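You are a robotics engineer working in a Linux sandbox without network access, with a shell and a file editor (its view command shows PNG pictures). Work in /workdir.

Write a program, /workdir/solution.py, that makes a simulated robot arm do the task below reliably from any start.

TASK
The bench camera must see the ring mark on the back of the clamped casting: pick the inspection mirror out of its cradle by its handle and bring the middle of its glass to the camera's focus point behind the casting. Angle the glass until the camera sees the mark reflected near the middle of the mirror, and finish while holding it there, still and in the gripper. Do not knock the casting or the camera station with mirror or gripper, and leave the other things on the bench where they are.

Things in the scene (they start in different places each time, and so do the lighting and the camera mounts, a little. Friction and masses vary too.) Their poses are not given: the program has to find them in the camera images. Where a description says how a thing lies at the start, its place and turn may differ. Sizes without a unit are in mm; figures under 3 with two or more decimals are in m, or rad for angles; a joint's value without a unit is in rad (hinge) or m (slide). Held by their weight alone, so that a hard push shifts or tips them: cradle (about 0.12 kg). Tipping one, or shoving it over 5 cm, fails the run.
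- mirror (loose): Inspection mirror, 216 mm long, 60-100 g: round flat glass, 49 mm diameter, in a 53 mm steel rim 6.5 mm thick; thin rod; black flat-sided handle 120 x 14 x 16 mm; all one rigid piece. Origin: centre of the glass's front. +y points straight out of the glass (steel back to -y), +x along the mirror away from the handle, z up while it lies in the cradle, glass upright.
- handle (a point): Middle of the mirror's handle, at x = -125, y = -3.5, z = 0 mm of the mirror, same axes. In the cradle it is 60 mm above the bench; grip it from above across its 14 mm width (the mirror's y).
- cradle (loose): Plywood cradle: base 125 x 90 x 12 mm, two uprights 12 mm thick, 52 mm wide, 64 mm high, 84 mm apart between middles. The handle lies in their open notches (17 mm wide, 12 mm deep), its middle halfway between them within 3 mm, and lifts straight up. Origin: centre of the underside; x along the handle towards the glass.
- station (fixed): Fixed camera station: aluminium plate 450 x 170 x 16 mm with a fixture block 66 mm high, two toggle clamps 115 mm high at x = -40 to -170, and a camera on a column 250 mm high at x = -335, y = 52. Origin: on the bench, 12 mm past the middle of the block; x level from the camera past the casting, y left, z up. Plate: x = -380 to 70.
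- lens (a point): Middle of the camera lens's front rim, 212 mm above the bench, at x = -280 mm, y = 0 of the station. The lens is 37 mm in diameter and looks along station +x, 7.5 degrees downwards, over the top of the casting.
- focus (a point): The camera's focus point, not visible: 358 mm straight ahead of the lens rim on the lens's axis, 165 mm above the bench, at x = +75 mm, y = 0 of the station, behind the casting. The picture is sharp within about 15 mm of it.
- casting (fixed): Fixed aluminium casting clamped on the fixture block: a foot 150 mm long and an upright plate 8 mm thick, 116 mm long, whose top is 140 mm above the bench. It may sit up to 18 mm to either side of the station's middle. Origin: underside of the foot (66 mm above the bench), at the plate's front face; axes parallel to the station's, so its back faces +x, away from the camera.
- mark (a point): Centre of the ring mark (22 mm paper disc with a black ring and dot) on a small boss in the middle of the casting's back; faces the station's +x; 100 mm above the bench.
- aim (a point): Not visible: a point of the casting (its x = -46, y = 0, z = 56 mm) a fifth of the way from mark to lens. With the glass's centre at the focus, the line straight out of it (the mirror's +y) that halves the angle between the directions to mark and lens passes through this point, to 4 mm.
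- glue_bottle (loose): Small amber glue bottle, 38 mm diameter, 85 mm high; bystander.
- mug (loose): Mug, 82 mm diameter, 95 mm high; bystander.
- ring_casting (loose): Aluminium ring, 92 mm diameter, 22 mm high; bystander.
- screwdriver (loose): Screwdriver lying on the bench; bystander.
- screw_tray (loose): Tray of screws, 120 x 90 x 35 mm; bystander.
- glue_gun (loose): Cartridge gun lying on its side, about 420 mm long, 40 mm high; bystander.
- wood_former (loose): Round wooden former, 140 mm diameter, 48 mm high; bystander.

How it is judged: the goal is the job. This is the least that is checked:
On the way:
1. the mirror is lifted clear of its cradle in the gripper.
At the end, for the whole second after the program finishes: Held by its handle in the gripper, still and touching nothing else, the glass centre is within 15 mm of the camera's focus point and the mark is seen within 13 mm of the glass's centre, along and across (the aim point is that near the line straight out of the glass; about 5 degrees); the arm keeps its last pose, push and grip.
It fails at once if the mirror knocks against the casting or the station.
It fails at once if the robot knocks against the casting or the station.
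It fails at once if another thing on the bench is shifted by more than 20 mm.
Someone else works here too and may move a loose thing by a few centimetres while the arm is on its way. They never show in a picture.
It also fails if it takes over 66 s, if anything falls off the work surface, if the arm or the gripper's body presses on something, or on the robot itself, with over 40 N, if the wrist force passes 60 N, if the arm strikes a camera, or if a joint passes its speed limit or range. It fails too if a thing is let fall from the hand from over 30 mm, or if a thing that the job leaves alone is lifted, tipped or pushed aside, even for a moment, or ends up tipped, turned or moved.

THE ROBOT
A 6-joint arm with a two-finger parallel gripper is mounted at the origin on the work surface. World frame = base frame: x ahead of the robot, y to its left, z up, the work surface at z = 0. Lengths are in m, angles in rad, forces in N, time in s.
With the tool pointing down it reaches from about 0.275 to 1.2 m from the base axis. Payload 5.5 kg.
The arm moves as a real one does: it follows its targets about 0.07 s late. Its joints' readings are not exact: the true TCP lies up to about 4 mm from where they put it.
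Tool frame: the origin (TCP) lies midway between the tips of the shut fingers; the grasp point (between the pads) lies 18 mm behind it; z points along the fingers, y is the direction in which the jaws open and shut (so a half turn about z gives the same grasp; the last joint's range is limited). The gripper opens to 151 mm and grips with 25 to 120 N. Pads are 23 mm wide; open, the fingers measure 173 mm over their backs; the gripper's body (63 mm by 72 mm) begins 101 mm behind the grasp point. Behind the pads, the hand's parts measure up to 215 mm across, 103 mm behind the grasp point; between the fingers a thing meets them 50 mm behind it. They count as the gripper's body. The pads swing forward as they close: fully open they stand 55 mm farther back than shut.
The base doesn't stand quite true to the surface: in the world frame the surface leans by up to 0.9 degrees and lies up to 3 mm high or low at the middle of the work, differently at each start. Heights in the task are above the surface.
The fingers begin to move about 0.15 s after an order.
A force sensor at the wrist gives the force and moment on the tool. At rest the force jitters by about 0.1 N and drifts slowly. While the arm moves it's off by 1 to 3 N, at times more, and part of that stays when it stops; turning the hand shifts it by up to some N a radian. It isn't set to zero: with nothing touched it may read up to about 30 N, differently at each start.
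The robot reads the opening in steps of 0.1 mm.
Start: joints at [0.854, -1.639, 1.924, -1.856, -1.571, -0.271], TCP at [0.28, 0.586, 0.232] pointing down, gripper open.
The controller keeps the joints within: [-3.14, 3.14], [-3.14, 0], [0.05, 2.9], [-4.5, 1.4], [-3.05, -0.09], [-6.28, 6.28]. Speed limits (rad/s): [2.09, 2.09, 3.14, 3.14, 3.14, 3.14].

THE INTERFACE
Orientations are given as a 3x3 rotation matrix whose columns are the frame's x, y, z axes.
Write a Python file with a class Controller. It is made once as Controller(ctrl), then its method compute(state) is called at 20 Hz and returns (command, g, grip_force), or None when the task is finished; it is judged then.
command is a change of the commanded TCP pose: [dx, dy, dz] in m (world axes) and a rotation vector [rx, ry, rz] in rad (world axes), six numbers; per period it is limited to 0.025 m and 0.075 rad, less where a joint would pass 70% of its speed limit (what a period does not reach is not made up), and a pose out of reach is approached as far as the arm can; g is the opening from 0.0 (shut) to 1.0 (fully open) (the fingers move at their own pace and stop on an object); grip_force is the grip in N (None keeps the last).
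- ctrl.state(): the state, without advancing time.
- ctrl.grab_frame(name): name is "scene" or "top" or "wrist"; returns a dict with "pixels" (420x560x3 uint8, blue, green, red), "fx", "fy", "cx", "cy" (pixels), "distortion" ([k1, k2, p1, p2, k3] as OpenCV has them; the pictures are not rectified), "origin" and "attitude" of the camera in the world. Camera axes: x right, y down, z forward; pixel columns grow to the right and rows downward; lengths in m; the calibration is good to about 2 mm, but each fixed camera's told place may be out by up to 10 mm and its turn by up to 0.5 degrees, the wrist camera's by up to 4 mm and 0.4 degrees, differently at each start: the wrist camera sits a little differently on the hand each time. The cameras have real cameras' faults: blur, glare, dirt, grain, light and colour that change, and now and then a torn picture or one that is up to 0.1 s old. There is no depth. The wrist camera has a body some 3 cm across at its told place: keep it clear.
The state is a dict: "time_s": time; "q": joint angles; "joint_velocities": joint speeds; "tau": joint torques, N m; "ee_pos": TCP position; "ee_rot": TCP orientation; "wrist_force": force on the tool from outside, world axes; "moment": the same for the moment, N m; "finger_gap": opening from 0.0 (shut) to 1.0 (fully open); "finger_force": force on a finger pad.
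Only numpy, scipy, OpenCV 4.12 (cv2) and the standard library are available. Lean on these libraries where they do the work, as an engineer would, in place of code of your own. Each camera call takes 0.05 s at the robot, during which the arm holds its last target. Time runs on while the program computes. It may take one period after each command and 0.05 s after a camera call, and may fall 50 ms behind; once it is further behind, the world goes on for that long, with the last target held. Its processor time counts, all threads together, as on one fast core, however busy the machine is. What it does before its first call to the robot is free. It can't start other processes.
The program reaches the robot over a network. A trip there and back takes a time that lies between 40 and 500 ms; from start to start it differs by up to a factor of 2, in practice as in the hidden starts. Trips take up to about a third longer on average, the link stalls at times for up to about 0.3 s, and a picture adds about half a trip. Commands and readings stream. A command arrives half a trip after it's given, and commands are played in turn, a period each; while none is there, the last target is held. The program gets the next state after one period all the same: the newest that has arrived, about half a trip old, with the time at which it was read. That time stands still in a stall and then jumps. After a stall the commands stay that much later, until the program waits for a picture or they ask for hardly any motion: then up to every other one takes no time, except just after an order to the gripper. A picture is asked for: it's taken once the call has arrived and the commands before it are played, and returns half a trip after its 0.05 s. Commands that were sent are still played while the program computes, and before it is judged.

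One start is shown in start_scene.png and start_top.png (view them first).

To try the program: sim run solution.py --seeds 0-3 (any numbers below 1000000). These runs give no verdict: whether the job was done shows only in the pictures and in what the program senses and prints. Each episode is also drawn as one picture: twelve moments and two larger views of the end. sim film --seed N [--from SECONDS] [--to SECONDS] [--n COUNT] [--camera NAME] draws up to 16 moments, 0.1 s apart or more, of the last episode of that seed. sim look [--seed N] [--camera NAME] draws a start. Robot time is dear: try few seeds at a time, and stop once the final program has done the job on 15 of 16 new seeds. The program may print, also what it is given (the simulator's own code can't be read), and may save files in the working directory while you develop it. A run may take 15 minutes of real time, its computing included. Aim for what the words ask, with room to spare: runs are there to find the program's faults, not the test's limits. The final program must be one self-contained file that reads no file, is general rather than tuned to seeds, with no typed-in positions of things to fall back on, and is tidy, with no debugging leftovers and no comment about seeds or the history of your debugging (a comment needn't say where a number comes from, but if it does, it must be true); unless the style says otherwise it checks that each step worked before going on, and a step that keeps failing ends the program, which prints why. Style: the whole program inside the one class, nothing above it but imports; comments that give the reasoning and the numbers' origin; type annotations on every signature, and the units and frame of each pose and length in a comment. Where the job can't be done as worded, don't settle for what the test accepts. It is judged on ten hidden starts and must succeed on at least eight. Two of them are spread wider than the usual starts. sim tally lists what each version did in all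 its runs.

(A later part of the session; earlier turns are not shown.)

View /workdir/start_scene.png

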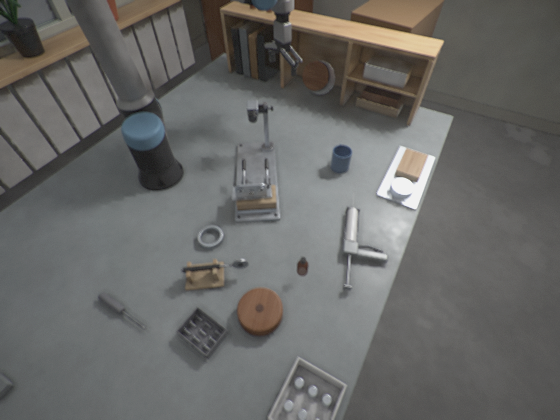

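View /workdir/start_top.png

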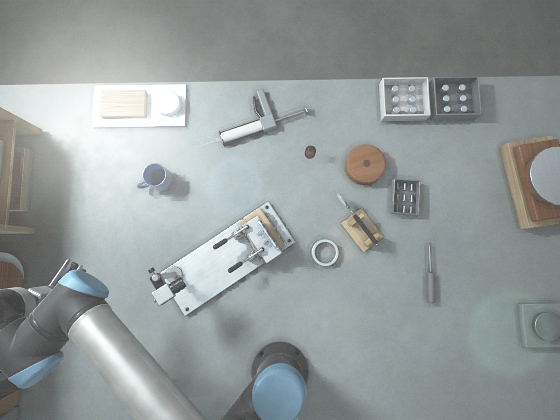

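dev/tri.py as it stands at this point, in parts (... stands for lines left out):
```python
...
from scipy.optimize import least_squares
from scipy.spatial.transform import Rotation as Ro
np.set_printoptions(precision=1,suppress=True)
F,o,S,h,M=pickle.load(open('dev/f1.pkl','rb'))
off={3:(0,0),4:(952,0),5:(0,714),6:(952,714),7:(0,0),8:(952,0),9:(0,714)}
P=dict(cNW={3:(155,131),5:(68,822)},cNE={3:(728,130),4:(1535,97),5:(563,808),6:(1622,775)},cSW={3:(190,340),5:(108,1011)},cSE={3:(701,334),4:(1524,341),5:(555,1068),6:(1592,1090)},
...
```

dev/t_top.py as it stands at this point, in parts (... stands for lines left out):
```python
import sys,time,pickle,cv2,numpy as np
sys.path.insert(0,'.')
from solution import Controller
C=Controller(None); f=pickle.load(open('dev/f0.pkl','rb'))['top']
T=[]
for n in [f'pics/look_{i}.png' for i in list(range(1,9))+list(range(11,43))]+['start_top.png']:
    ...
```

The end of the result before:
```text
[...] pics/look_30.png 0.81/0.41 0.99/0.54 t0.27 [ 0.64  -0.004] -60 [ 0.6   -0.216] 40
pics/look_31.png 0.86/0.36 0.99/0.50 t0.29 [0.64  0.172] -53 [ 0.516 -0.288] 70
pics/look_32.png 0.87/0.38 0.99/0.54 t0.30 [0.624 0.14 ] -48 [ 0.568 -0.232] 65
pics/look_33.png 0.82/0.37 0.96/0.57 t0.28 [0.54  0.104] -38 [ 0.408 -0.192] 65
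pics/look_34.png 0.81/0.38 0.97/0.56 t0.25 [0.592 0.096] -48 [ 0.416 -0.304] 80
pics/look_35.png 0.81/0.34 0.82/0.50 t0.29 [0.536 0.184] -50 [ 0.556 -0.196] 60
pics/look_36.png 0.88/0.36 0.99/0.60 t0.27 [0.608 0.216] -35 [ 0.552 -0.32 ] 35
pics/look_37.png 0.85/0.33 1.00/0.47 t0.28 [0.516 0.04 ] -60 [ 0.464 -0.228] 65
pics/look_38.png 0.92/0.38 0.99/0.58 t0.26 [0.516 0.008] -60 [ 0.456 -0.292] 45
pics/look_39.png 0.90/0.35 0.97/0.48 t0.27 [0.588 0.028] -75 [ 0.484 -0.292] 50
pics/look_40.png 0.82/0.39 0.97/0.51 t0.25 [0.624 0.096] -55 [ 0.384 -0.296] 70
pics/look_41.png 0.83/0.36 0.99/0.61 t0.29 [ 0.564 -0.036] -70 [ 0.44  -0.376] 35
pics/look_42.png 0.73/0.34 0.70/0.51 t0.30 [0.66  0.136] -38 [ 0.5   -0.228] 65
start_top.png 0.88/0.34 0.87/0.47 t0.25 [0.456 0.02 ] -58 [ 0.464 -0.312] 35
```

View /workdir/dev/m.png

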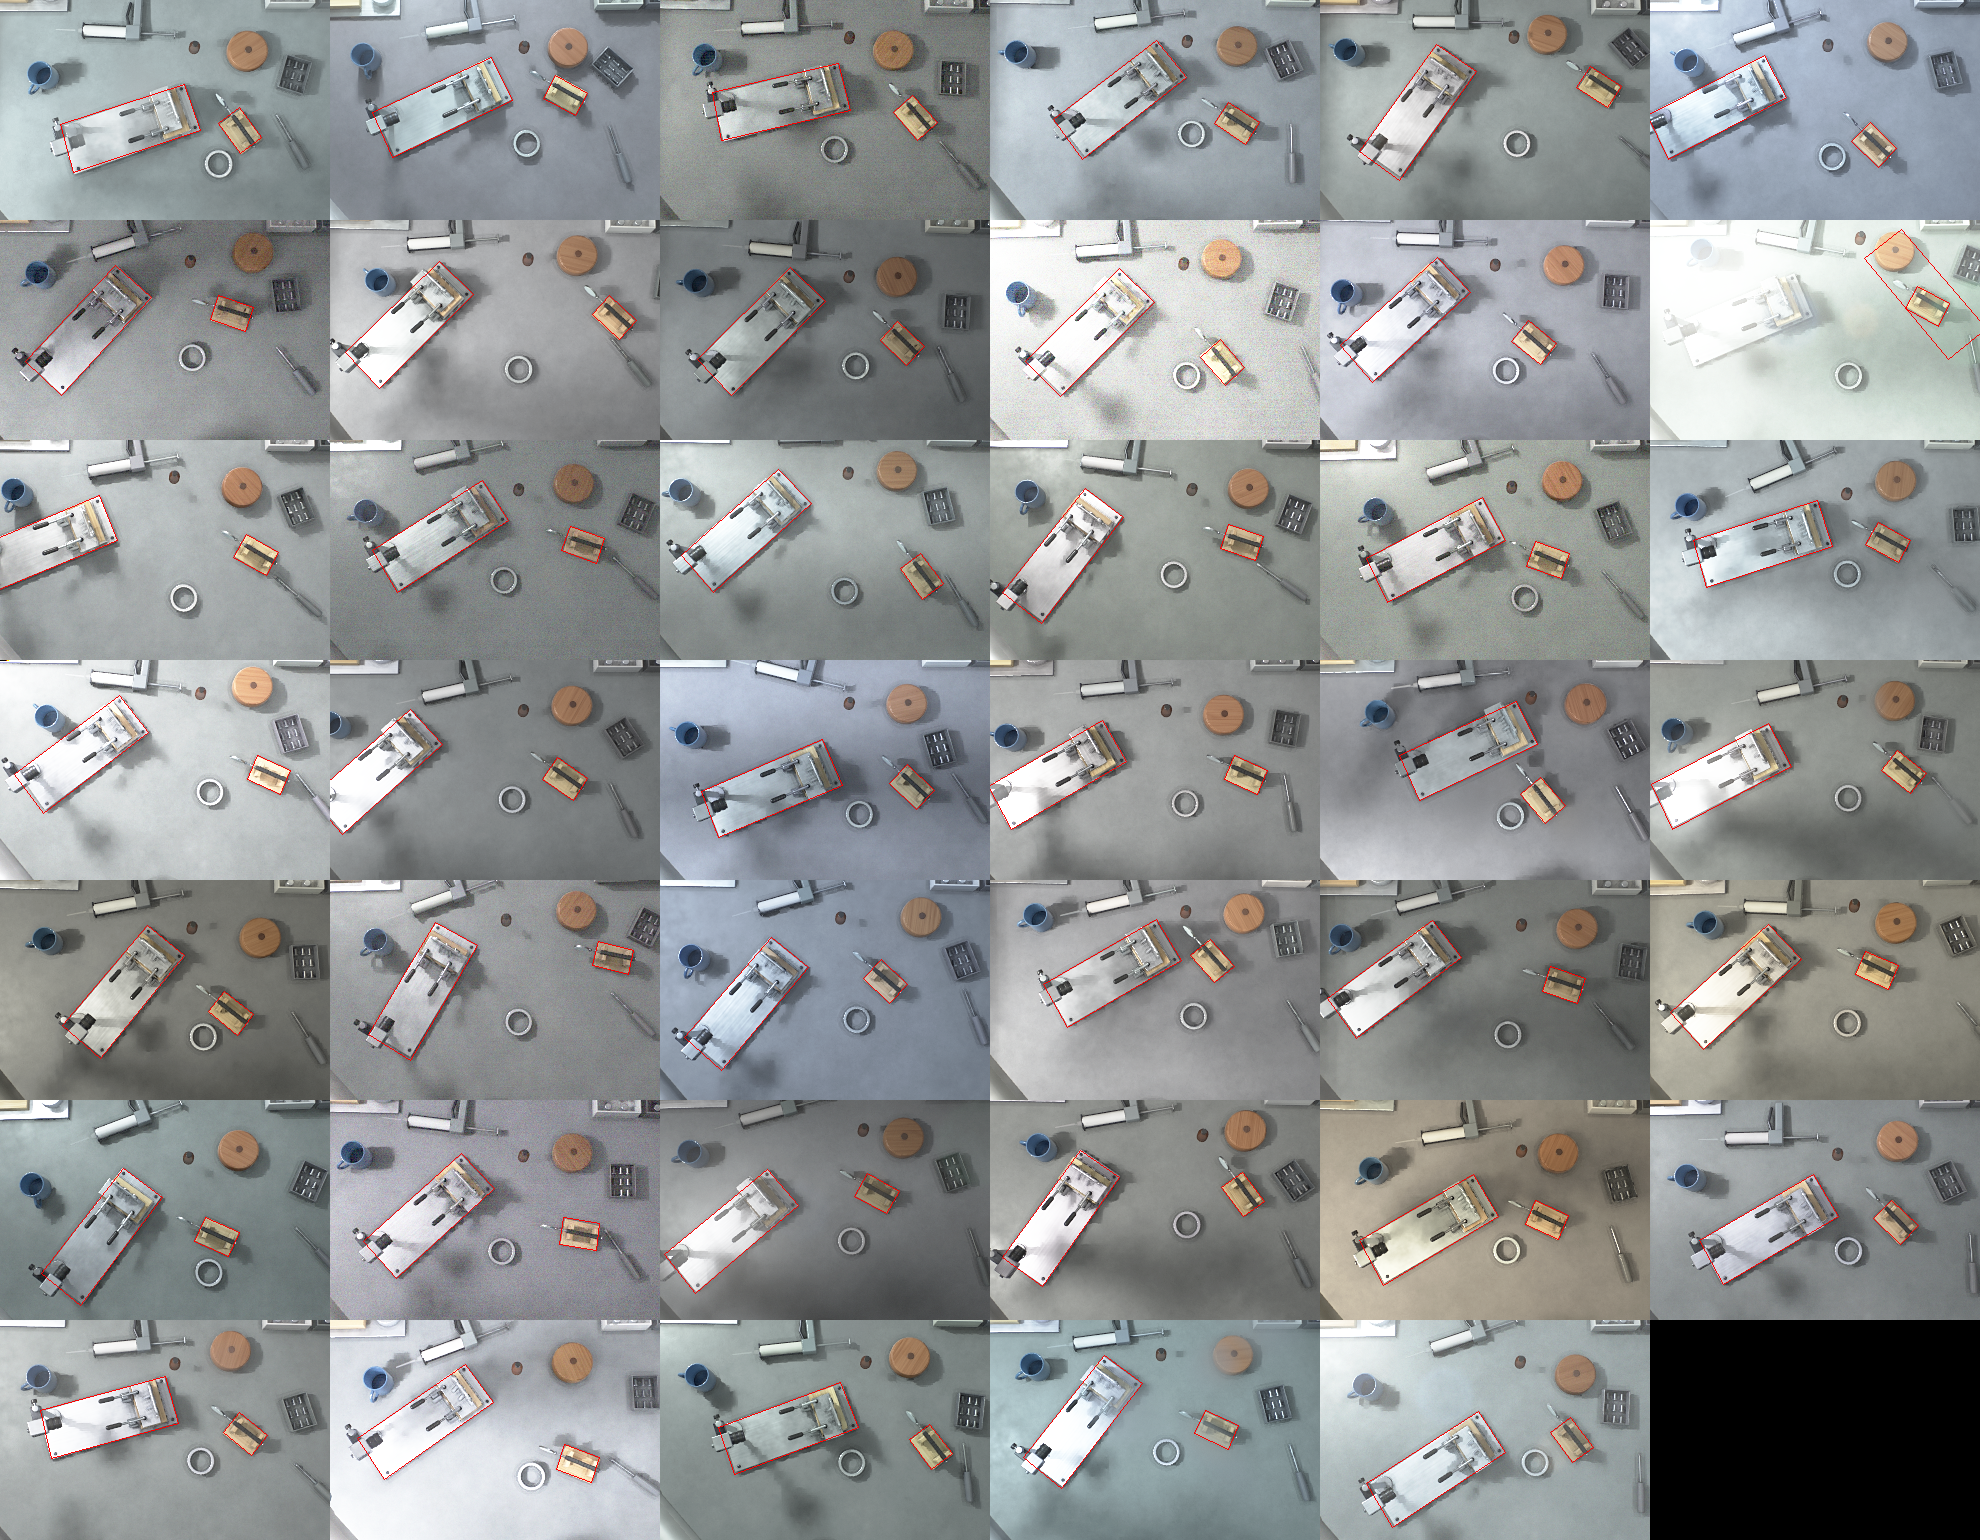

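```bash
cd /workdir; cat > dev/ed.py <<'E'
s=open('solution.py').read()
a=s.index("        slope = np.stack([cv2.Sobel"); b=s.index("    def search(")
s=s[:a]+'''        dark = cv2.morphologyEx(light, cv2.MORPH_BLACKHAT, kernel)
        # Glare lays a veil over part of a picture. Where nothing within a 120 mm square is
        # properly dark, all contrasts are raised, by up to about three times.
        gain = 1 / np.clip(cv2.dilate(dark, np.ones((int(0.12 / cell),) * 2, np.uint8)) / 0.7, 0.3, 1)
        slope = gain * np.stack([cv2.Sobel(light, cv2.CV_32F, 1, 0), cv2.Sobel(light, cv2.CV_32F, 0, 1)]) / 4
        # Each cue saturates at a modest contrast, so that no single strong spot wins.
        return {"dark": np.clip(gain * dark / 0.45, 0, 1),
                "wood": np.clip(gain * self.sample(view["wood"], pixels) / 45, 0, 1),
                "slope": slope / (np.hypot(*slope) + 0.08)}

'''+s[b:]

a=s.index("    def job("); b=s.index("    def pattern_station")
s=s[:a]+'''    def job(self) -> Generator[np.ndarray, None, None]:
        """The whole task. Like all the steps below, it yields one command per period."""
        self.target = self.tool_pose()
        frame = self.ctrl.grab_frame("wrist")
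        self.mount = self.target[:3, :3].T @ (frame["origin"] - self.target[:3, 3])
        station = self.find_roughly("station", self.pattern_station(), np.radians(np.arange(0, 360, 2.5)), 0.60)
        cradle = self.find_roughly("cradle", self.pattern_cradle(), np.radians(np.arange(0, 180, 5)), 0.70)
        station, slide = yield from self.measure_station(station)
        in_hand = yield from self.pick(cradle, station)
        yield from self.present(station, slide, in_hand)

    def find_roughly(self, name: str, pattern: list[tuple], yaws: np.ndarray, least_score: float) -> np.ndarray:
        """Pose of a thing, to about 25 mm, from the fixed cameras. yaws (rad, world) are those to try."""
        ahead = np.array([0.6, 0.0])  # world, m: the search covers the arm's reach in front of it
        for camera in ("top", "top", "scene", "top", "scene"):
            pose, score = self.search(self.look(camera), pattern, ahead, 0.7, 0.004, yaws)
            if score >= least_score:
                return pose
        raise self.Failure(f"the {name} was not found by the fixed cameras")

    def measure_station(self, station: np.ndarray) -> Generator[np.ndarray, None, tuple[np.ndarray, float]]:
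        """Refines the station's pose; also returns the casting's offset along station y, m.

        One view from above spans the whole plate, which fixes the yaw. One from behind the
        casting shows the mark, and with the first it fixes the height.
        """
        facing = self.pose(turn=(0, 0, np.pi / 2)) @ self.DOWN  # tool x along station y, as at the end
        for shift in (0.0, 0.025, -0.025):  # m: a repeat moves glare and lens dirt off the landmarks
            yield from self.travel(self.viewpoint(station, (-0.10 + shift, 0.06 + shift / 2, 0.55), facing))
            above = self.look("wrist")
            rough, score = self.search(above, self.pattern_station(), station[:3, 3], 0.05, 0.002,
                                       self.yaw(station) + np.radians(np.arange(-6, 6.1, 0.5)))
            if score < 0.5:
                continue
            leaning = self.pose(turn=(0, np.radians(25), 0)) @ facing
            yield from self.move(self.viewpoint(rough, (0.20 + shift, 0.05 + shift / 2, 0.42), leaning), self.FAST)
            behind = self.look("wrist")
            # The spreads allow for the search's grid, the bench's height and its lean of 0.9 degrees.
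            fitted, seen = self.fit([above, behind], self.station_parts, rough, (0.01, 0.01, 0.006, 0.01, 0.01, 0.03))
            slide, likeness = self.find_mark(behind, fitted)
            if np.mean(seen, axis=1).min() > 0.45 and likeness > 0.45:
                return fitted, slide
        raise self.Failure("the wrist camera could not make out the station and its mark")

    def pick(self, cradle: np.ndarray, station: np.ndarray) -> Generator[np.ndarray, None, np.ndarray]:
        """Takes the mirror from the cradle; returns the handle's pose in the tool frame."""
        # The cradle looks the same from both ends. Start with the end that needs less turning;
        # the close views then show where the glass is.
        handle = cradle @ self.pose((0, 0, self.HANDLE_HEIGHT))
        if handle[:3, 0] @ station[:3, 1] < 0:
            handle = handle @ self.pose(turn=(0, 0, np.pi))
        trouble = "there was no time left"
        for _ in range(5):
            if self.state["time_s"] > self.LAST_TRY:
                break
            handle, trouble = yield from self.measure_handle(handle)
            if not trouble:
                handle, trouble = yield from self.approach(handle)
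            if not trouble:
                trouble = yield from self.grip()
            if not trouble:
                return (yield from self.lift(handle))
            print(f"Picking again: {trouble}.")
        raise self.Failure(f"the mirror could not be picked: {trouble}")

    def measure_handle(self, handle: np.ndarray) -> Generator[np.ndarray, None, tuple[np.ndarray, str]]:
        """Refines the handle's pose from two views 140 mm apart; also returns what went wrong, if anything."""
        self.opening = 1.0  # the open fingers are out of the way of the view
        views, found = [], []
        for side in (-0.07, 0.07):
            # 350 mm over the handle, the open fingers clear all but the station's column.
            goal = self.viewpoint(handle, (0.05, side, 0.35), self.DOWN)
            yield from (self.move(goal, self.FAST) if views else self.travel(goal))
            views.append(self.look("wrist"))
            # The reach allows for the rough start and for somebody having moved the cradle.
            cradle, score = self.search(views[-1], self.pattern_cradle(), handle[:3, 3], 0.12, 0.002,
                                        self.yaw(handle) + np.radians(np.arange(-45, 45, 1.5)))
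            if score < 0.5:
                return handle, "the cradle is not in the wrist camera's view"
            found.append(cradle @ self.pose((0, 0, self.HANDLE_HEIGHT)))
        if np.linalg.norm(found[0][:3, 3] - found[1][:3, 3]) > 0.012:
            return found[1], "the cradle moved between two pictures"
        handle, seen = self.fit(views, [self.handle_part], found[1], (0.01, 0.01, 0.008, 0, 0, 0.05))
        if seen.min() < 0.55:
            return found[1], "the handle's outline is unclear"
        reverse = handle @ self.pose(turn=(0, 0, np.pi))
        if self.rod_contrast(views, reverse) > self.rod_contrast(views, handle):
            return reverse, "the glass is at the handle's other end"
        return handle, ""

    def approach(self, handle: np.ndarray) -> Generator[np.ndarray, None, tuple[np.ndarray, str]]:
        """Brings the pads beside the handle; returns its latest pose and what went wrong, if anything.

        The cradle may be moved at any time, so the handle is looked at again with the fingertips
        about 25 mm above it, and once more before the fingers shut.
        """
        self.opening = self.APPROACH_GAP / self.FULL_GAP
        for height, speed in ((0.050, self.FAST), (0.0, self.SLOW)):
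            yield from self.move(handle @ self.pose((self.GRIP_AHEAD, 0, height - self.PAD_SETBACK)) @ self.DOWN, speed)
            latest = self.confirm_handle(handle, self.handle_part)
            if latest is None:
                return handle, "the handle is no longer where it was measured"
            handle = latest
        return handle, ""

    def grip(self) -> Generator[np.ndarray, None, str]:
        """Shuts the fingers on the handle. If that fails, opens them again and returns why."""
        yield from self.set_gap(0.0)
        if self.holding():
            return ""
        gap = self.state["finger_gap"] * self.FULL_GAP
        yield from self.set_gap(self.APPROACH_GAP)
        return f"the fingers stopped {gap * 1000:.1f} mm apart, which is not the handle's width"

    def lift(self, handle: np.ndarray) -> Generator[np.ndarray, None, np.ndarray]:
        """Lifts the mirror straight out of the notches; returns the handle's pose in the tool frame."""
        expected = np.linalg.inv(self.target) @ handle
        yield from self.move(self.pose((0, 0, 0.040)) @ self.target, self.SLOW)
        lifted = self.confirm_handle(self.target @ expected, self.handle_part)
        if lifted is None or not self.holding():
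            raise self.Failure("the mirror did not come up with the hand")
        # The flat pads square the handle to the tool, so only its position is taken from the picture.
        return self.pose((np.linalg.inv(self.target) @ lifted)[:3, 3]) @ self.DOWN

    def present(self, station: np.ndarray, slide: float, in_hand: np.ndarray) -> Generator[np.ndarray, None, None]:
        """Brings the glass to the focus and leaves it there.

        slide is the casting's offset along station y (m), in_hand the handle's pose in the tool frame.
        """
        # The aim point moves with the casting, while the exact bisector of mark and lens moves
        # four fifths as far. Halfway between them is within 2 mm of both.
        normal = self.AIM + (0, 0.9 * slide, 0) - self.FOCUS
        normal /= np.linalg.norm(normal)
        # The handle stays level and off to the side. The hand then leans about 20 degrees,
        # well above the clamps and outside the bench camera's line of sight.
        along = np.cross(normal, (0, 0, 1))
        along /= np.linalg.norm(along)
        glass = self.pose(self.FOCUS)  # pose of the mirror in the station frame
        glass[:3, :3] = np.column_stack([along, normal, np.cross(along, normal)])
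        tool = glass @ self.pose(-self.GLASS) @ np.linalg.inv(in_hand)  # station frame
        # The last stretch comes from above and behind, the sides away from the casting.
        yield from self.travel(station @ self.pose((0.02, 0, 0.06)) @ tool)
        if not self.holding():
            raise self.Failure("the mirror was lost on the way to the station")
        yield from self.move(station @ tool, self.SLOW)
        if self.confirm_handle(self.target @ in_hand, self.handle_part) is None or not self.holding():
            raise self.Failure("the mirror has slipped in the fingers")

    # ------------------------------------------------------------------ motion

    def tool_pose(self) -> np.ndarray:
        """The TCP's pose as last reported."""
        pose = self.pose(self.state["ee_pos"])
        pose[:3, :3] = self.state["ee_rot"]
        return pose

    def viewpoint(self, thing: np.ndarray, camera: tuple, attitude: np.ndarray) -> np.ndarray:
        """TCP pose for a wrist camera position (m) and a tool attitude, both in the frame of thing."""
        return thing @ self.pose(camera) @ attitude @ self.pose(-self.mount)

    def travel(self, goal: np.ndarray) -> Generator[np.ndarray, None, None]:
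        """Goes to a TCP pose straight up, across above everything on the bench, and straight down."""
        for pose in (self.target, goal):
            rise = self.TRAVEL_HEIGHT - pose[2, 3]
            if rise > 0.01:
                yield from self.glide(self.pose((0, 0, rise)) @ pose, self.FAST)
        yield from self.move(goal, self.FAST)

    def glide(self, goal: np.ndarray, speed: float) -> Generator[np.ndarray, None, None]:
        """Commands a straight line to a TCP pose, easing in and out; speed (m/s) is the peak."""
        shift = goal[:3, 3] - self.target[:3, 3]
        turn = Rotation.from_matrix(goal[:3, :3] @ self.target[:3, :3].T).as_rotvec()
        # With a cosine profile the peak speed is pi/2 times the mean.
        duration = max(np.pi / 2 * max(np.linalg.norm(shift) / speed, np.linalg.norm(turn) / self.TURN_RATE), 0.5)
        for share in np.diff(-np.cos(np.linspace(0, np.pi, int(duration / self.PERIOD) + 2))) / 2:
            yield share * np.concatenate([shift, turn])
        self.target = goal

    def move(self, goal: np.ndarray, speed: float) -> Generator[np.ndarray, None, None]:
        """Glides to a TCP pose at speed (m/s) and waits until the arm reports that it rests there."""
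        for _ in range(3):
            yield from self.glide(goal, speed)
            for _ in range(40):  # 2 s: longer than the slowest round trip plus stalls
                yield np.zeros(6)
                error = np.linalg.inv(goal) @ self.tool_pose()
                if (np.linalg.norm(error[:3, 3]) < 0.0005 and Rotation.from_matrix(error[:3, :3]).magnitude() < 0.003
                        and np.abs(self.state["joint_velocities"]).max() < 0.01):
                    return
            # What a joint's speed limit cuts from a command is lost: go on from where the arm is.
            self.target = self.tool_pose()
        raise self.Failure(f"the arm could not reach {np.round(goal[:3, 3], 3)}")

    def set_gap(self, gap: float) -> Generator[np.ndarray, None, None]:
        """Orders a finger gap (m) and waits, 4 s at most, until the fingers have moved and stopped."""
        self.opening = gap / self.FULL_GAP
        last, moved_at = self.state["finger_gap"], np.inf
        for _ in range(80):
            yield np.zeros(6)
            if abs(self.state["finger_gap"] - last) * self.FULL_GAP > 0.0003:  # three reading steps
                last, moved_at = self.state["finger_gap"], self.state["time_s"]
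            if self.state["time_s"] - moved_at > 0.4:
                return

    def holding(self) -> bool:
        """Whether the fingers press on something as wide as the handle, to 3 mm."""
        gap = self.state["finger_gap"] * self.FULL_GAP
        return abs(gap - self.HANDLE_WIDTH) < 0.003 and self.state["finger_force"] > 10.0

    # ------------------------------------------------------------------ models

    def model_station(self) -> list[Part]:
        """The station's black parts, which show even when its aluminium is overexposed.

        Station frame, m. The sizes of bolts, clamp grips and lens barrel are read from wrist pictures.
        """
        parts = [self.disc(bolt, (0, 0, 1), 0.006) for bolt in self.BOLTS]
        for y in (-0.045, 0.045):  # a clamp's grip is a rod with rounded ends
            parts.append(np.vstack([self.disc(end, (np.cos(angle), np.sin(angle), 0), 0.007)
                                    for end in ((-0.160, y, 0.106), (-0.122, y, 0.097))
                                    for angle in np.linspace(0, np.pi, 6, endpoint=False)]))
        parts.append(np.vstack([self.disc(self.LENS - back * self.LENS_AXIS, self.LENS_AXIS, 0.0185)
                                for back in (0.0, 0.045)]))
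        return parts

'''+s[b:]

a=s.index("    @staticmethod\n    def prepare"); b=s.index("        pixels = frame[")
s=s[:a]+'''    def look(self, camera: str) -> dict:
        """Takes a view: the camera's frame plus a grey image ("light") and its yellowness ("wood")."""
        frame = self.ctrl.grab_frame(camera)
'''+s[b:]
s=s.replace('"light": grey, "dark": 255 - grey,','"light": grey,')
a=s.index("    class Part("); b=s.index("    # --- Station frame")
s=s[:a]+s[b:]
s=s.replace("list[Part]","list[np.ndarray]").replace("NamedTuple, ","")
a=s.index("        self.mount = np.eye"); b=s.index("        self.steps =")
s=s[:a]+'''        self.mount = np.zeros(3)  # position of the wrist camera: tool frame, m
        self.opening = 1.0  # commanded opening, 0 (shut) to 1
        # A part is a black convex body, given as points (m) in the frame of its thing.
        self.station_parts = self.model_station()
        self.handle_part = self.box((-0.060, -0.007, -0.008), (0.060, 0.007, 0.008))
'''+s[b:]
s=s.replace("    BLOCK = ((-0.057, -0.075, 0.026), (0.033, 0.075, 0.066))  # its plywood, opposite corners; measured\n","")

a=s.index("    # ------------------------------------------------------------------ geometry")
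s=s[:a]+'''    def outline(self, view: dict, part: np.ndarray, pose: np.ndarray) -> tuple[np.ndarray, np.ndarray]:
        """Up to 80 points (m, frame of pose) evenly around a part's outline, and its outward normals (image)."""
        pixels = self.project(view, self.apply(pose, part))
        hull = cv2.convexHull(pixels.astype(np.float32), returnPoints=False).ravel()
        ring = np.append(hull, hull[0])
        sides = np.diff(pixels[ring], axis=0)
        lengths = np.linalg.norm(sides, axis=1)
        run = np.append(0, np.cumsum(lengths))
        count = int(np.clip(run[-1] / 3, 16, 80))
        places = (np.arange(count) + 0.5) * run[-1] / count
        points = np.column_stack([np.interp(places, run, axis) for axis in part[ring].T])
        side = np.searchsorted(run, places) - 1
        return points, sides[side, ::-1] * (1, -1) / lengths[side, None]

    def find_edges(self, view: dict, pixels: np.ndarray, normals: np.ndarray, reach: float) -> np.ndarray:
        """Distance (px) along each normal to the best dark-to-light edge within reach (px); NaN if none."""
        offsets = np.arange(-reach - 1, reach + 1.1, 0.25)
        profiles = self.sample(view["light"], pixels[:, None] + offsets[:, None] * normals[:, None])
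        # Rise over 2 px. On the square root, the edge of a black part outweighs those of lighter things.
        rise = np.sqrt(profiles[:, 8:]) - np.sqrt(profiles[:, :-8])
        offsets = offsets[4:-4]
        best = np.argmax(rise * np.exp(-0.5 * (offsets / (1.5 * reach)) ** 2), axis=1)
        inside = ((pixels > 2) & (pixels < np.array(view["light"].shape[::-1]) - 3)).all(axis=1)
        clear = (rise[np.arange(len(best)), best] > 0.4) & (best > 0) & (best < len(offsets) - 1)
        return np.where(inside & clear, offsets[best], np.nan)

    def fit(self, views: list[dict], parts: list[np.ndarray], start: np.ndarray,
            spreads: tuple) -> tuple[np.ndarray, np.ndarray]:
        """Adjusts a thing's pose until the outlines of its parts lie on edges in all views.

        spreads says how far off the start pose may be, in its own frame: along x, y, z (m) and
        about them (rad); 0 holds that one fixed. Returns the pose and, by view and part, the
        share of the outline that has an edge within 1.5 px.
        """
        # Six pose changes in units of their spreads, then the px by which all outlines are
        # swollen: blur and exposure move every edge in or out, which must not pass for distance.
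        values = np.zeros(7)
        matches = []

        def pose_of(trial: np.ndarray) -> np.ndarray:
            change = trial[:6] * spreads
            return start @ self.pose(change[:3], change[3:])

        def misses(trial: np.ndarray) -> list[np.ndarray]:
            pose = pose_of(trial)
            return [((self.project(view, self.apply(pose, points)) - edges) * normals).sum(axis=1) + trial[6]
                    for view, points, normals, edges in matches]

        def residuals(trial: np.ndarray) -> np.ndarray:
            return np.nan_to_num(np.concatenate([*misses(trial), trial]))

        for reach in (9, 7, 4, 3):
            matches.clear()
            pose = pose_of(values)
            for view in views:
                for part in parts:
                    points, normals = self.outline(view, part, pose)
                    pixels = self.project(view, self.apply(pose, points))
                    edges = pixels + self.find_edges(view, pixels, normals, reach)[:, None] * normals
                    matches.append((view, points, normals, edges))
            values = least_squares(residuals, values, loss="cauchy", f_scale=reach / 4, max_nfev=20).x
        seen = [np.mean(np.abs(miss) < 1.5) for miss in misses(values)]
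        return pose_of(values), np.reshape(seen, (len(views), len(parts)))

    def find_mark(self, view: dict, station: np.ndarray) -> tuple[float, float]:
        """The casting's offset along station y (m), and how well its back matches there (1 is perfect).

        The back is resampled at 0.5 mm and compared with a drawing of the mark and both bores.
        """
        cell = 0.0005
        y, z = np.meshgrid(np.arange(-140, 141) * cell, self.MARK[2] + np.arange(-28, 59) * cell)
        back = np.dstack([np.full_like(y, self.MARK[0]), y, z])
        picture = np.log(self.sample(view["light"], self.project(view, self.apply(station, back))) + 10)
        picture -= cv2.GaussianBlur(picture, (0, 0), 12)  # removes the shading along the casting
        to_mark = np.linalg.norm(back - self.MARK, axis=2)
        to_bore = np.min([np.linalg.norm(back - bore, axis=2) for bore in self.BORES], axis=0)
        # Radii (m) of bore, dot and ring as read from wrist pictures.
        black = (to_bore < 0.0045) | (to_mark < 0.002) | ((to_mark > 0.0055) & (to_mark < 0.008))
        drawing = cv2.GaussianBlur((~black).astype(np.float32), (0, 0), 2)
        mask = ((to_bore < 0.008) | (to_mark < 0.011)).astype(np.float32)
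        # The cropped drawing can slide 24 mm to either side and 3 mm up or down.
        crop = np.s_[6:-6, 48:-48]
        scores = cv2.matchTemplate(picture, drawing[crop], cv2.TM_CCOEFF_NORMED, mask=mask[crop])
        _, likeness, _, (col, _) = cv2.minMaxLoc(np.nan_to_num(scores, posinf=0.0, neginf=0.0))
        return (col - 48) * cell, likeness

    def rod_contrast(self, views: list[dict], handle: np.ndarray) -> float:
        """How much (grey levels) a thin line stands out where this handle pose puts the mirror's rod."""
        x, y = np.meshgrid(np.linspace(0.066, 0.090, 13), np.linspace(-0.006, 0.006, 13))
        strip = self.apply(handle, np.dstack([x, y, np.zeros_like(x)]))
        return sum(np.ptp(np.median(self.sample(view["light"], self.project(view, strip)), axis=1)) for view in views)

    def confirm_handle(self, handle: np.ndarray, part: np.ndarray) -> Optional[np.ndarray]:
        """The handle's pose from a new wrist picture, or None if it is not near the given pose."""
        for _ in range(2):  # a second picture in case the first is torn
            # One view from above tells little about height, so that is held.
            fitted, seen = self.fit([self.look("wrist")], [part], handle, (0.005, 0.005, 0, 0, 0, 0.03))
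            if seen.min() > 0.4 and np.linalg.norm(fitted[:3, 3] - handle[:3, 3]) < 0.008:
                return fitted
        return None

'''+s[a:]
s+='''
    @staticmethod
    def disc(centre: Any, normal: Any, radius: float) -> np.ndarray:
        """Points around a circle; centre and radius in m, normal a unit vector, all in one frame."""
        plane = np.linalg.svd(np.atleast_2d(normal))[2][1:]
        angles = np.linspace(0, 2 * np.pi, 24, endpoint=False)
        return centre + radius * np.column_stack([np.cos(angles), np.sin(angles)]) @ plane

    @staticmethod
    def apply(pose: np.ndarray, points: np.ndarray) -> np.ndarray:
        """Points (..., 3), m, from the frame of pose into its parent frame."""
        return points @ pose[:3, :3].T + pose[:3, 3]

    @staticmethod
    def yaw(pose: np.ndarray) -> float:
        """Heading (rad) of a pose's x axis about world z."""
        return float(np.arctan2(pose[1, 0], pose[0, 0]))
'''
open('solution.py','w').write(s)
E
python3 dev/ed.py
cat > dev/util.py <<'E'
import sys,time,pickle,cv2,numpy as np
sys.path.insert(0,'/workdir')
from solution import Controller
from scipy.spatial.transform import Rotation as Ro
np.set_printoptions(precision=2,suppress=True,linewidth=200)
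class Fake:
    def grab_frame(s,n): return s.f
C=Controller(Fake())
def prep(f): C.ctrl.f=f; return C.look('x')
C.prepare=prep
def fmt(P): return f"{P[:3,3]*1e3} {Ro.from_matrix(P[:3,:3]).as_euler('xyz',degrees=True)}"
def draw(v,parts,P,k=3):
    im=cv2.resize(v['pixels'],None,fx=k,fy=k,interpolation=cv2.INTER_CUBIC)
    for p in parts:
        pts,n=C.outline(v,p,P); px=C.project(v,C.apply(P,pts)); d=C.find_edges(v,px,n,3)
        for a,b,c in zip(px,n,d):
            cv2.circle(im,tuple(np.rint((a+.5)*k-.5).astype(int)),1,(0,0,255),-1)
            if np.isfinite(c): cv2.circle(im,tuple(np.rint((a+b*c+.5)*k-.5).astype(int)),1,(0,255,0),-1)
    return im
E
sed -i '1,3d;s/^C=Controller(None); /from util import *\n/' dev/t_top.py
export OMP_NUM_THREADS=1; python3 dev/t_top.py | awk '{printf "%s %s | ",$2,$3}'
cat > dev/t1.py <<'E'
from util import *
F,o,S,h,M=pickle.load(open('dev/f1.pkl','rb')); V=[prep(f) for f in F]
for k in (0,1):
  for p,y in((C.pattern_station(),np.arange(0,360,2.5)),(C.pattern_cradle(),np.arange(0,180,5))):
    P,s=C.search(V[k],p,np.array([.6,0]),.7,.004,np.radians(y)); print(fmt(P),s)
t=time.process_time()
P,s=C.search(V[3],C.pattern_station(),o,.05,.002,np.radians(-71+np.arange(-6,6,.5))); print(fmt(P),s,time.process_time()-t)
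for vs in ([3,6],[4,5],[3,5]):
    Q,seen=C.fit([V[k] for k in vs],C.station_parts,P,(0.01, 0.01, 0.006, 0.01, 0.01, 0.03)); print(fmt(Q),seen,C.find_mark(V[vs[1]],Q),time.process_time()-t)
cv2.imwrite('dev/m.png',np.vstack([draw(V[k],C.station_parts,Q)[100:700] for k in (3,4,5)]))
P,s=C.search(V[7],C.pattern_cradle(),h,.12,.002,np.radians(np.arange(0,90,1.5))); print(fmt(P),s); P[2,3]=.06
for vs in ([4,7],[7],[8],[9],[4,7,9]):
    Q,seen=C.fit([V[k] for k in vs],[C.handle_part],P,(0.01, 0.01, 0.008, 0,0, 0.05)); print(fmt(Q),seen.T,C.rod_contrast([V[k] for k in vs],Q),C.rod_contrast([V[k] for k in vs],Q@C.pose(turn=(0,0,np.pi))))
cv2.imwrite('dev/m2.png',np.hstack([draw(V[k],[C.handle_part],Q,4)[400:1350,a:a+500] for k,a in ((4,1500),(7,950),(9,950))]))
E
python3 dev/t1.py
```

View /workdir/dev/m.png

View /workdir/dev/m2.png

```text
0.82/0.48 0.99/0.57 | 0.86/0.47 0.99/0.62 | 0.80/0.43 0.98/0.58 | 0.84/0.44 0.98/0.55 | 0.83/0.45 0.99/0.55 | 0.85/0.46 0.91/0.57 | 0.79/0.48 0.98/0.68 | 0.88/0.44 0.99/0.54 | 0.86/0.49 1.00/0.55 | 0.77/0.46 0.81/0.63 | 0.81/0.46 0.99/0.63 | 0.67/0.41 0.90/0.50 | 0.88/0.44 0.99/0.53 | 0.82/0.45 0.97/0.59 | 0.83/0.44 0.93/0.56 | 0.80/0.40 0.97/0.54 | 0.84/0.44 0.98/0.56 | 0.88/0.46 1.00/0.56 | 0.71/0.48 0.82/0.54 | 0.90/0.45 0.98/0.56 | 0.89/0.44 0.99/0.60 | 0.89/0.48 0.99/0.62 | 0.86/0.45 0.96/0.55 | 0.82/0.43 0.99/0.57 | 0.88/0.46 0.98/0.56 | 0.80/0.50 0.97/0.58 | 0.81/0.41 0.96/0.57 | 0.82/0.53 0.99/0.57 | 0.87/0.44 0.99/0.55 | 0.88/0.43 0.99/0.54 | 0.82/0.39 0.96/0.57 | 0.82/0.45 0.97/0.61 | 0.90/0.46 0.90/0.58 | 0.88/0.43 0.99/0.61 | 0.85/0.41 1.00/0.55 | 0.92/0.42 0.99/0.58 | 0.91/0.45 0.97/0.57 | 0.83/0.47 0.98/0.54 | 0.83/0.44 0.99/0.64 | 0.79/0.39 0.86/0.57 | 0.88/0.39 0.96/0.55 | [484. -44.   0.] [  0.    0.  -72.5] 0.8175197839736938
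[ 424. -276.    0.] [ 0.  0. 35.] 0.9884677529335022
[468. -32.   0.] [  0.    0.  -72.5] 0.787429690361023
[ 408. -272.    0.] [ 0.  0. 35.] 0.9098424911499023
[482.93 -44.16   0.  ] [  0.    0.  -70.5] 0.7025558352470398 0.07987207100000004
[482.35 -47.33  -0.29] [  0.27   0.65 -71.05] [[1.   1.   0.56 1.   1.   0.59]
 [0.94 1.   0.94 0.93 0.9  0.28]] (0.0145, 0.8560579419136047) 0.21533137299999994
[482.46 -47.64   0.32] [  0.28   0.84 -71.08] [[1.   1.   0.   1.   1.   0.  ]
 [1.   1.   0.94 1.   0.92 0.  ]] (0.015, 0.866908073425293) 0.32705363600000004
[482.39 -47.28   0.09] [  0.21   0.75 -71.02] [[1.   1.   0.62 1.   1.   0.59]
 [1.   1.   0.94 1.   0.92 0.  ]] (0.0145, 0.869377851486206) 0.456056515
[ 417.   -284.44    0.  ] [ 0.  0. 39.] 0.8795211911201477
[ 420.16 -282.28   56.56] [ 0.    0.   34.29] [[0.86 0.91]] 136.47487 21.089706
[ 419.42 -282.92   52.36] [ 0.    0.   34.22] [[0.93]] 83.94249 2.7926025
[ 418.84 -283.71   52.79] [ 0.    0.   34.23] [[0.86]] 85.70102 11.427185
[ 419.1  -283.68   54.64] [ 0.    0.   34.27] [[0.86]] 84.72313 152.65598
[ 419.71 -283.09   55.58] [ 0.    0.   34.17] [[0.85 0.93 0.86]] 217.47354 175.71707
```

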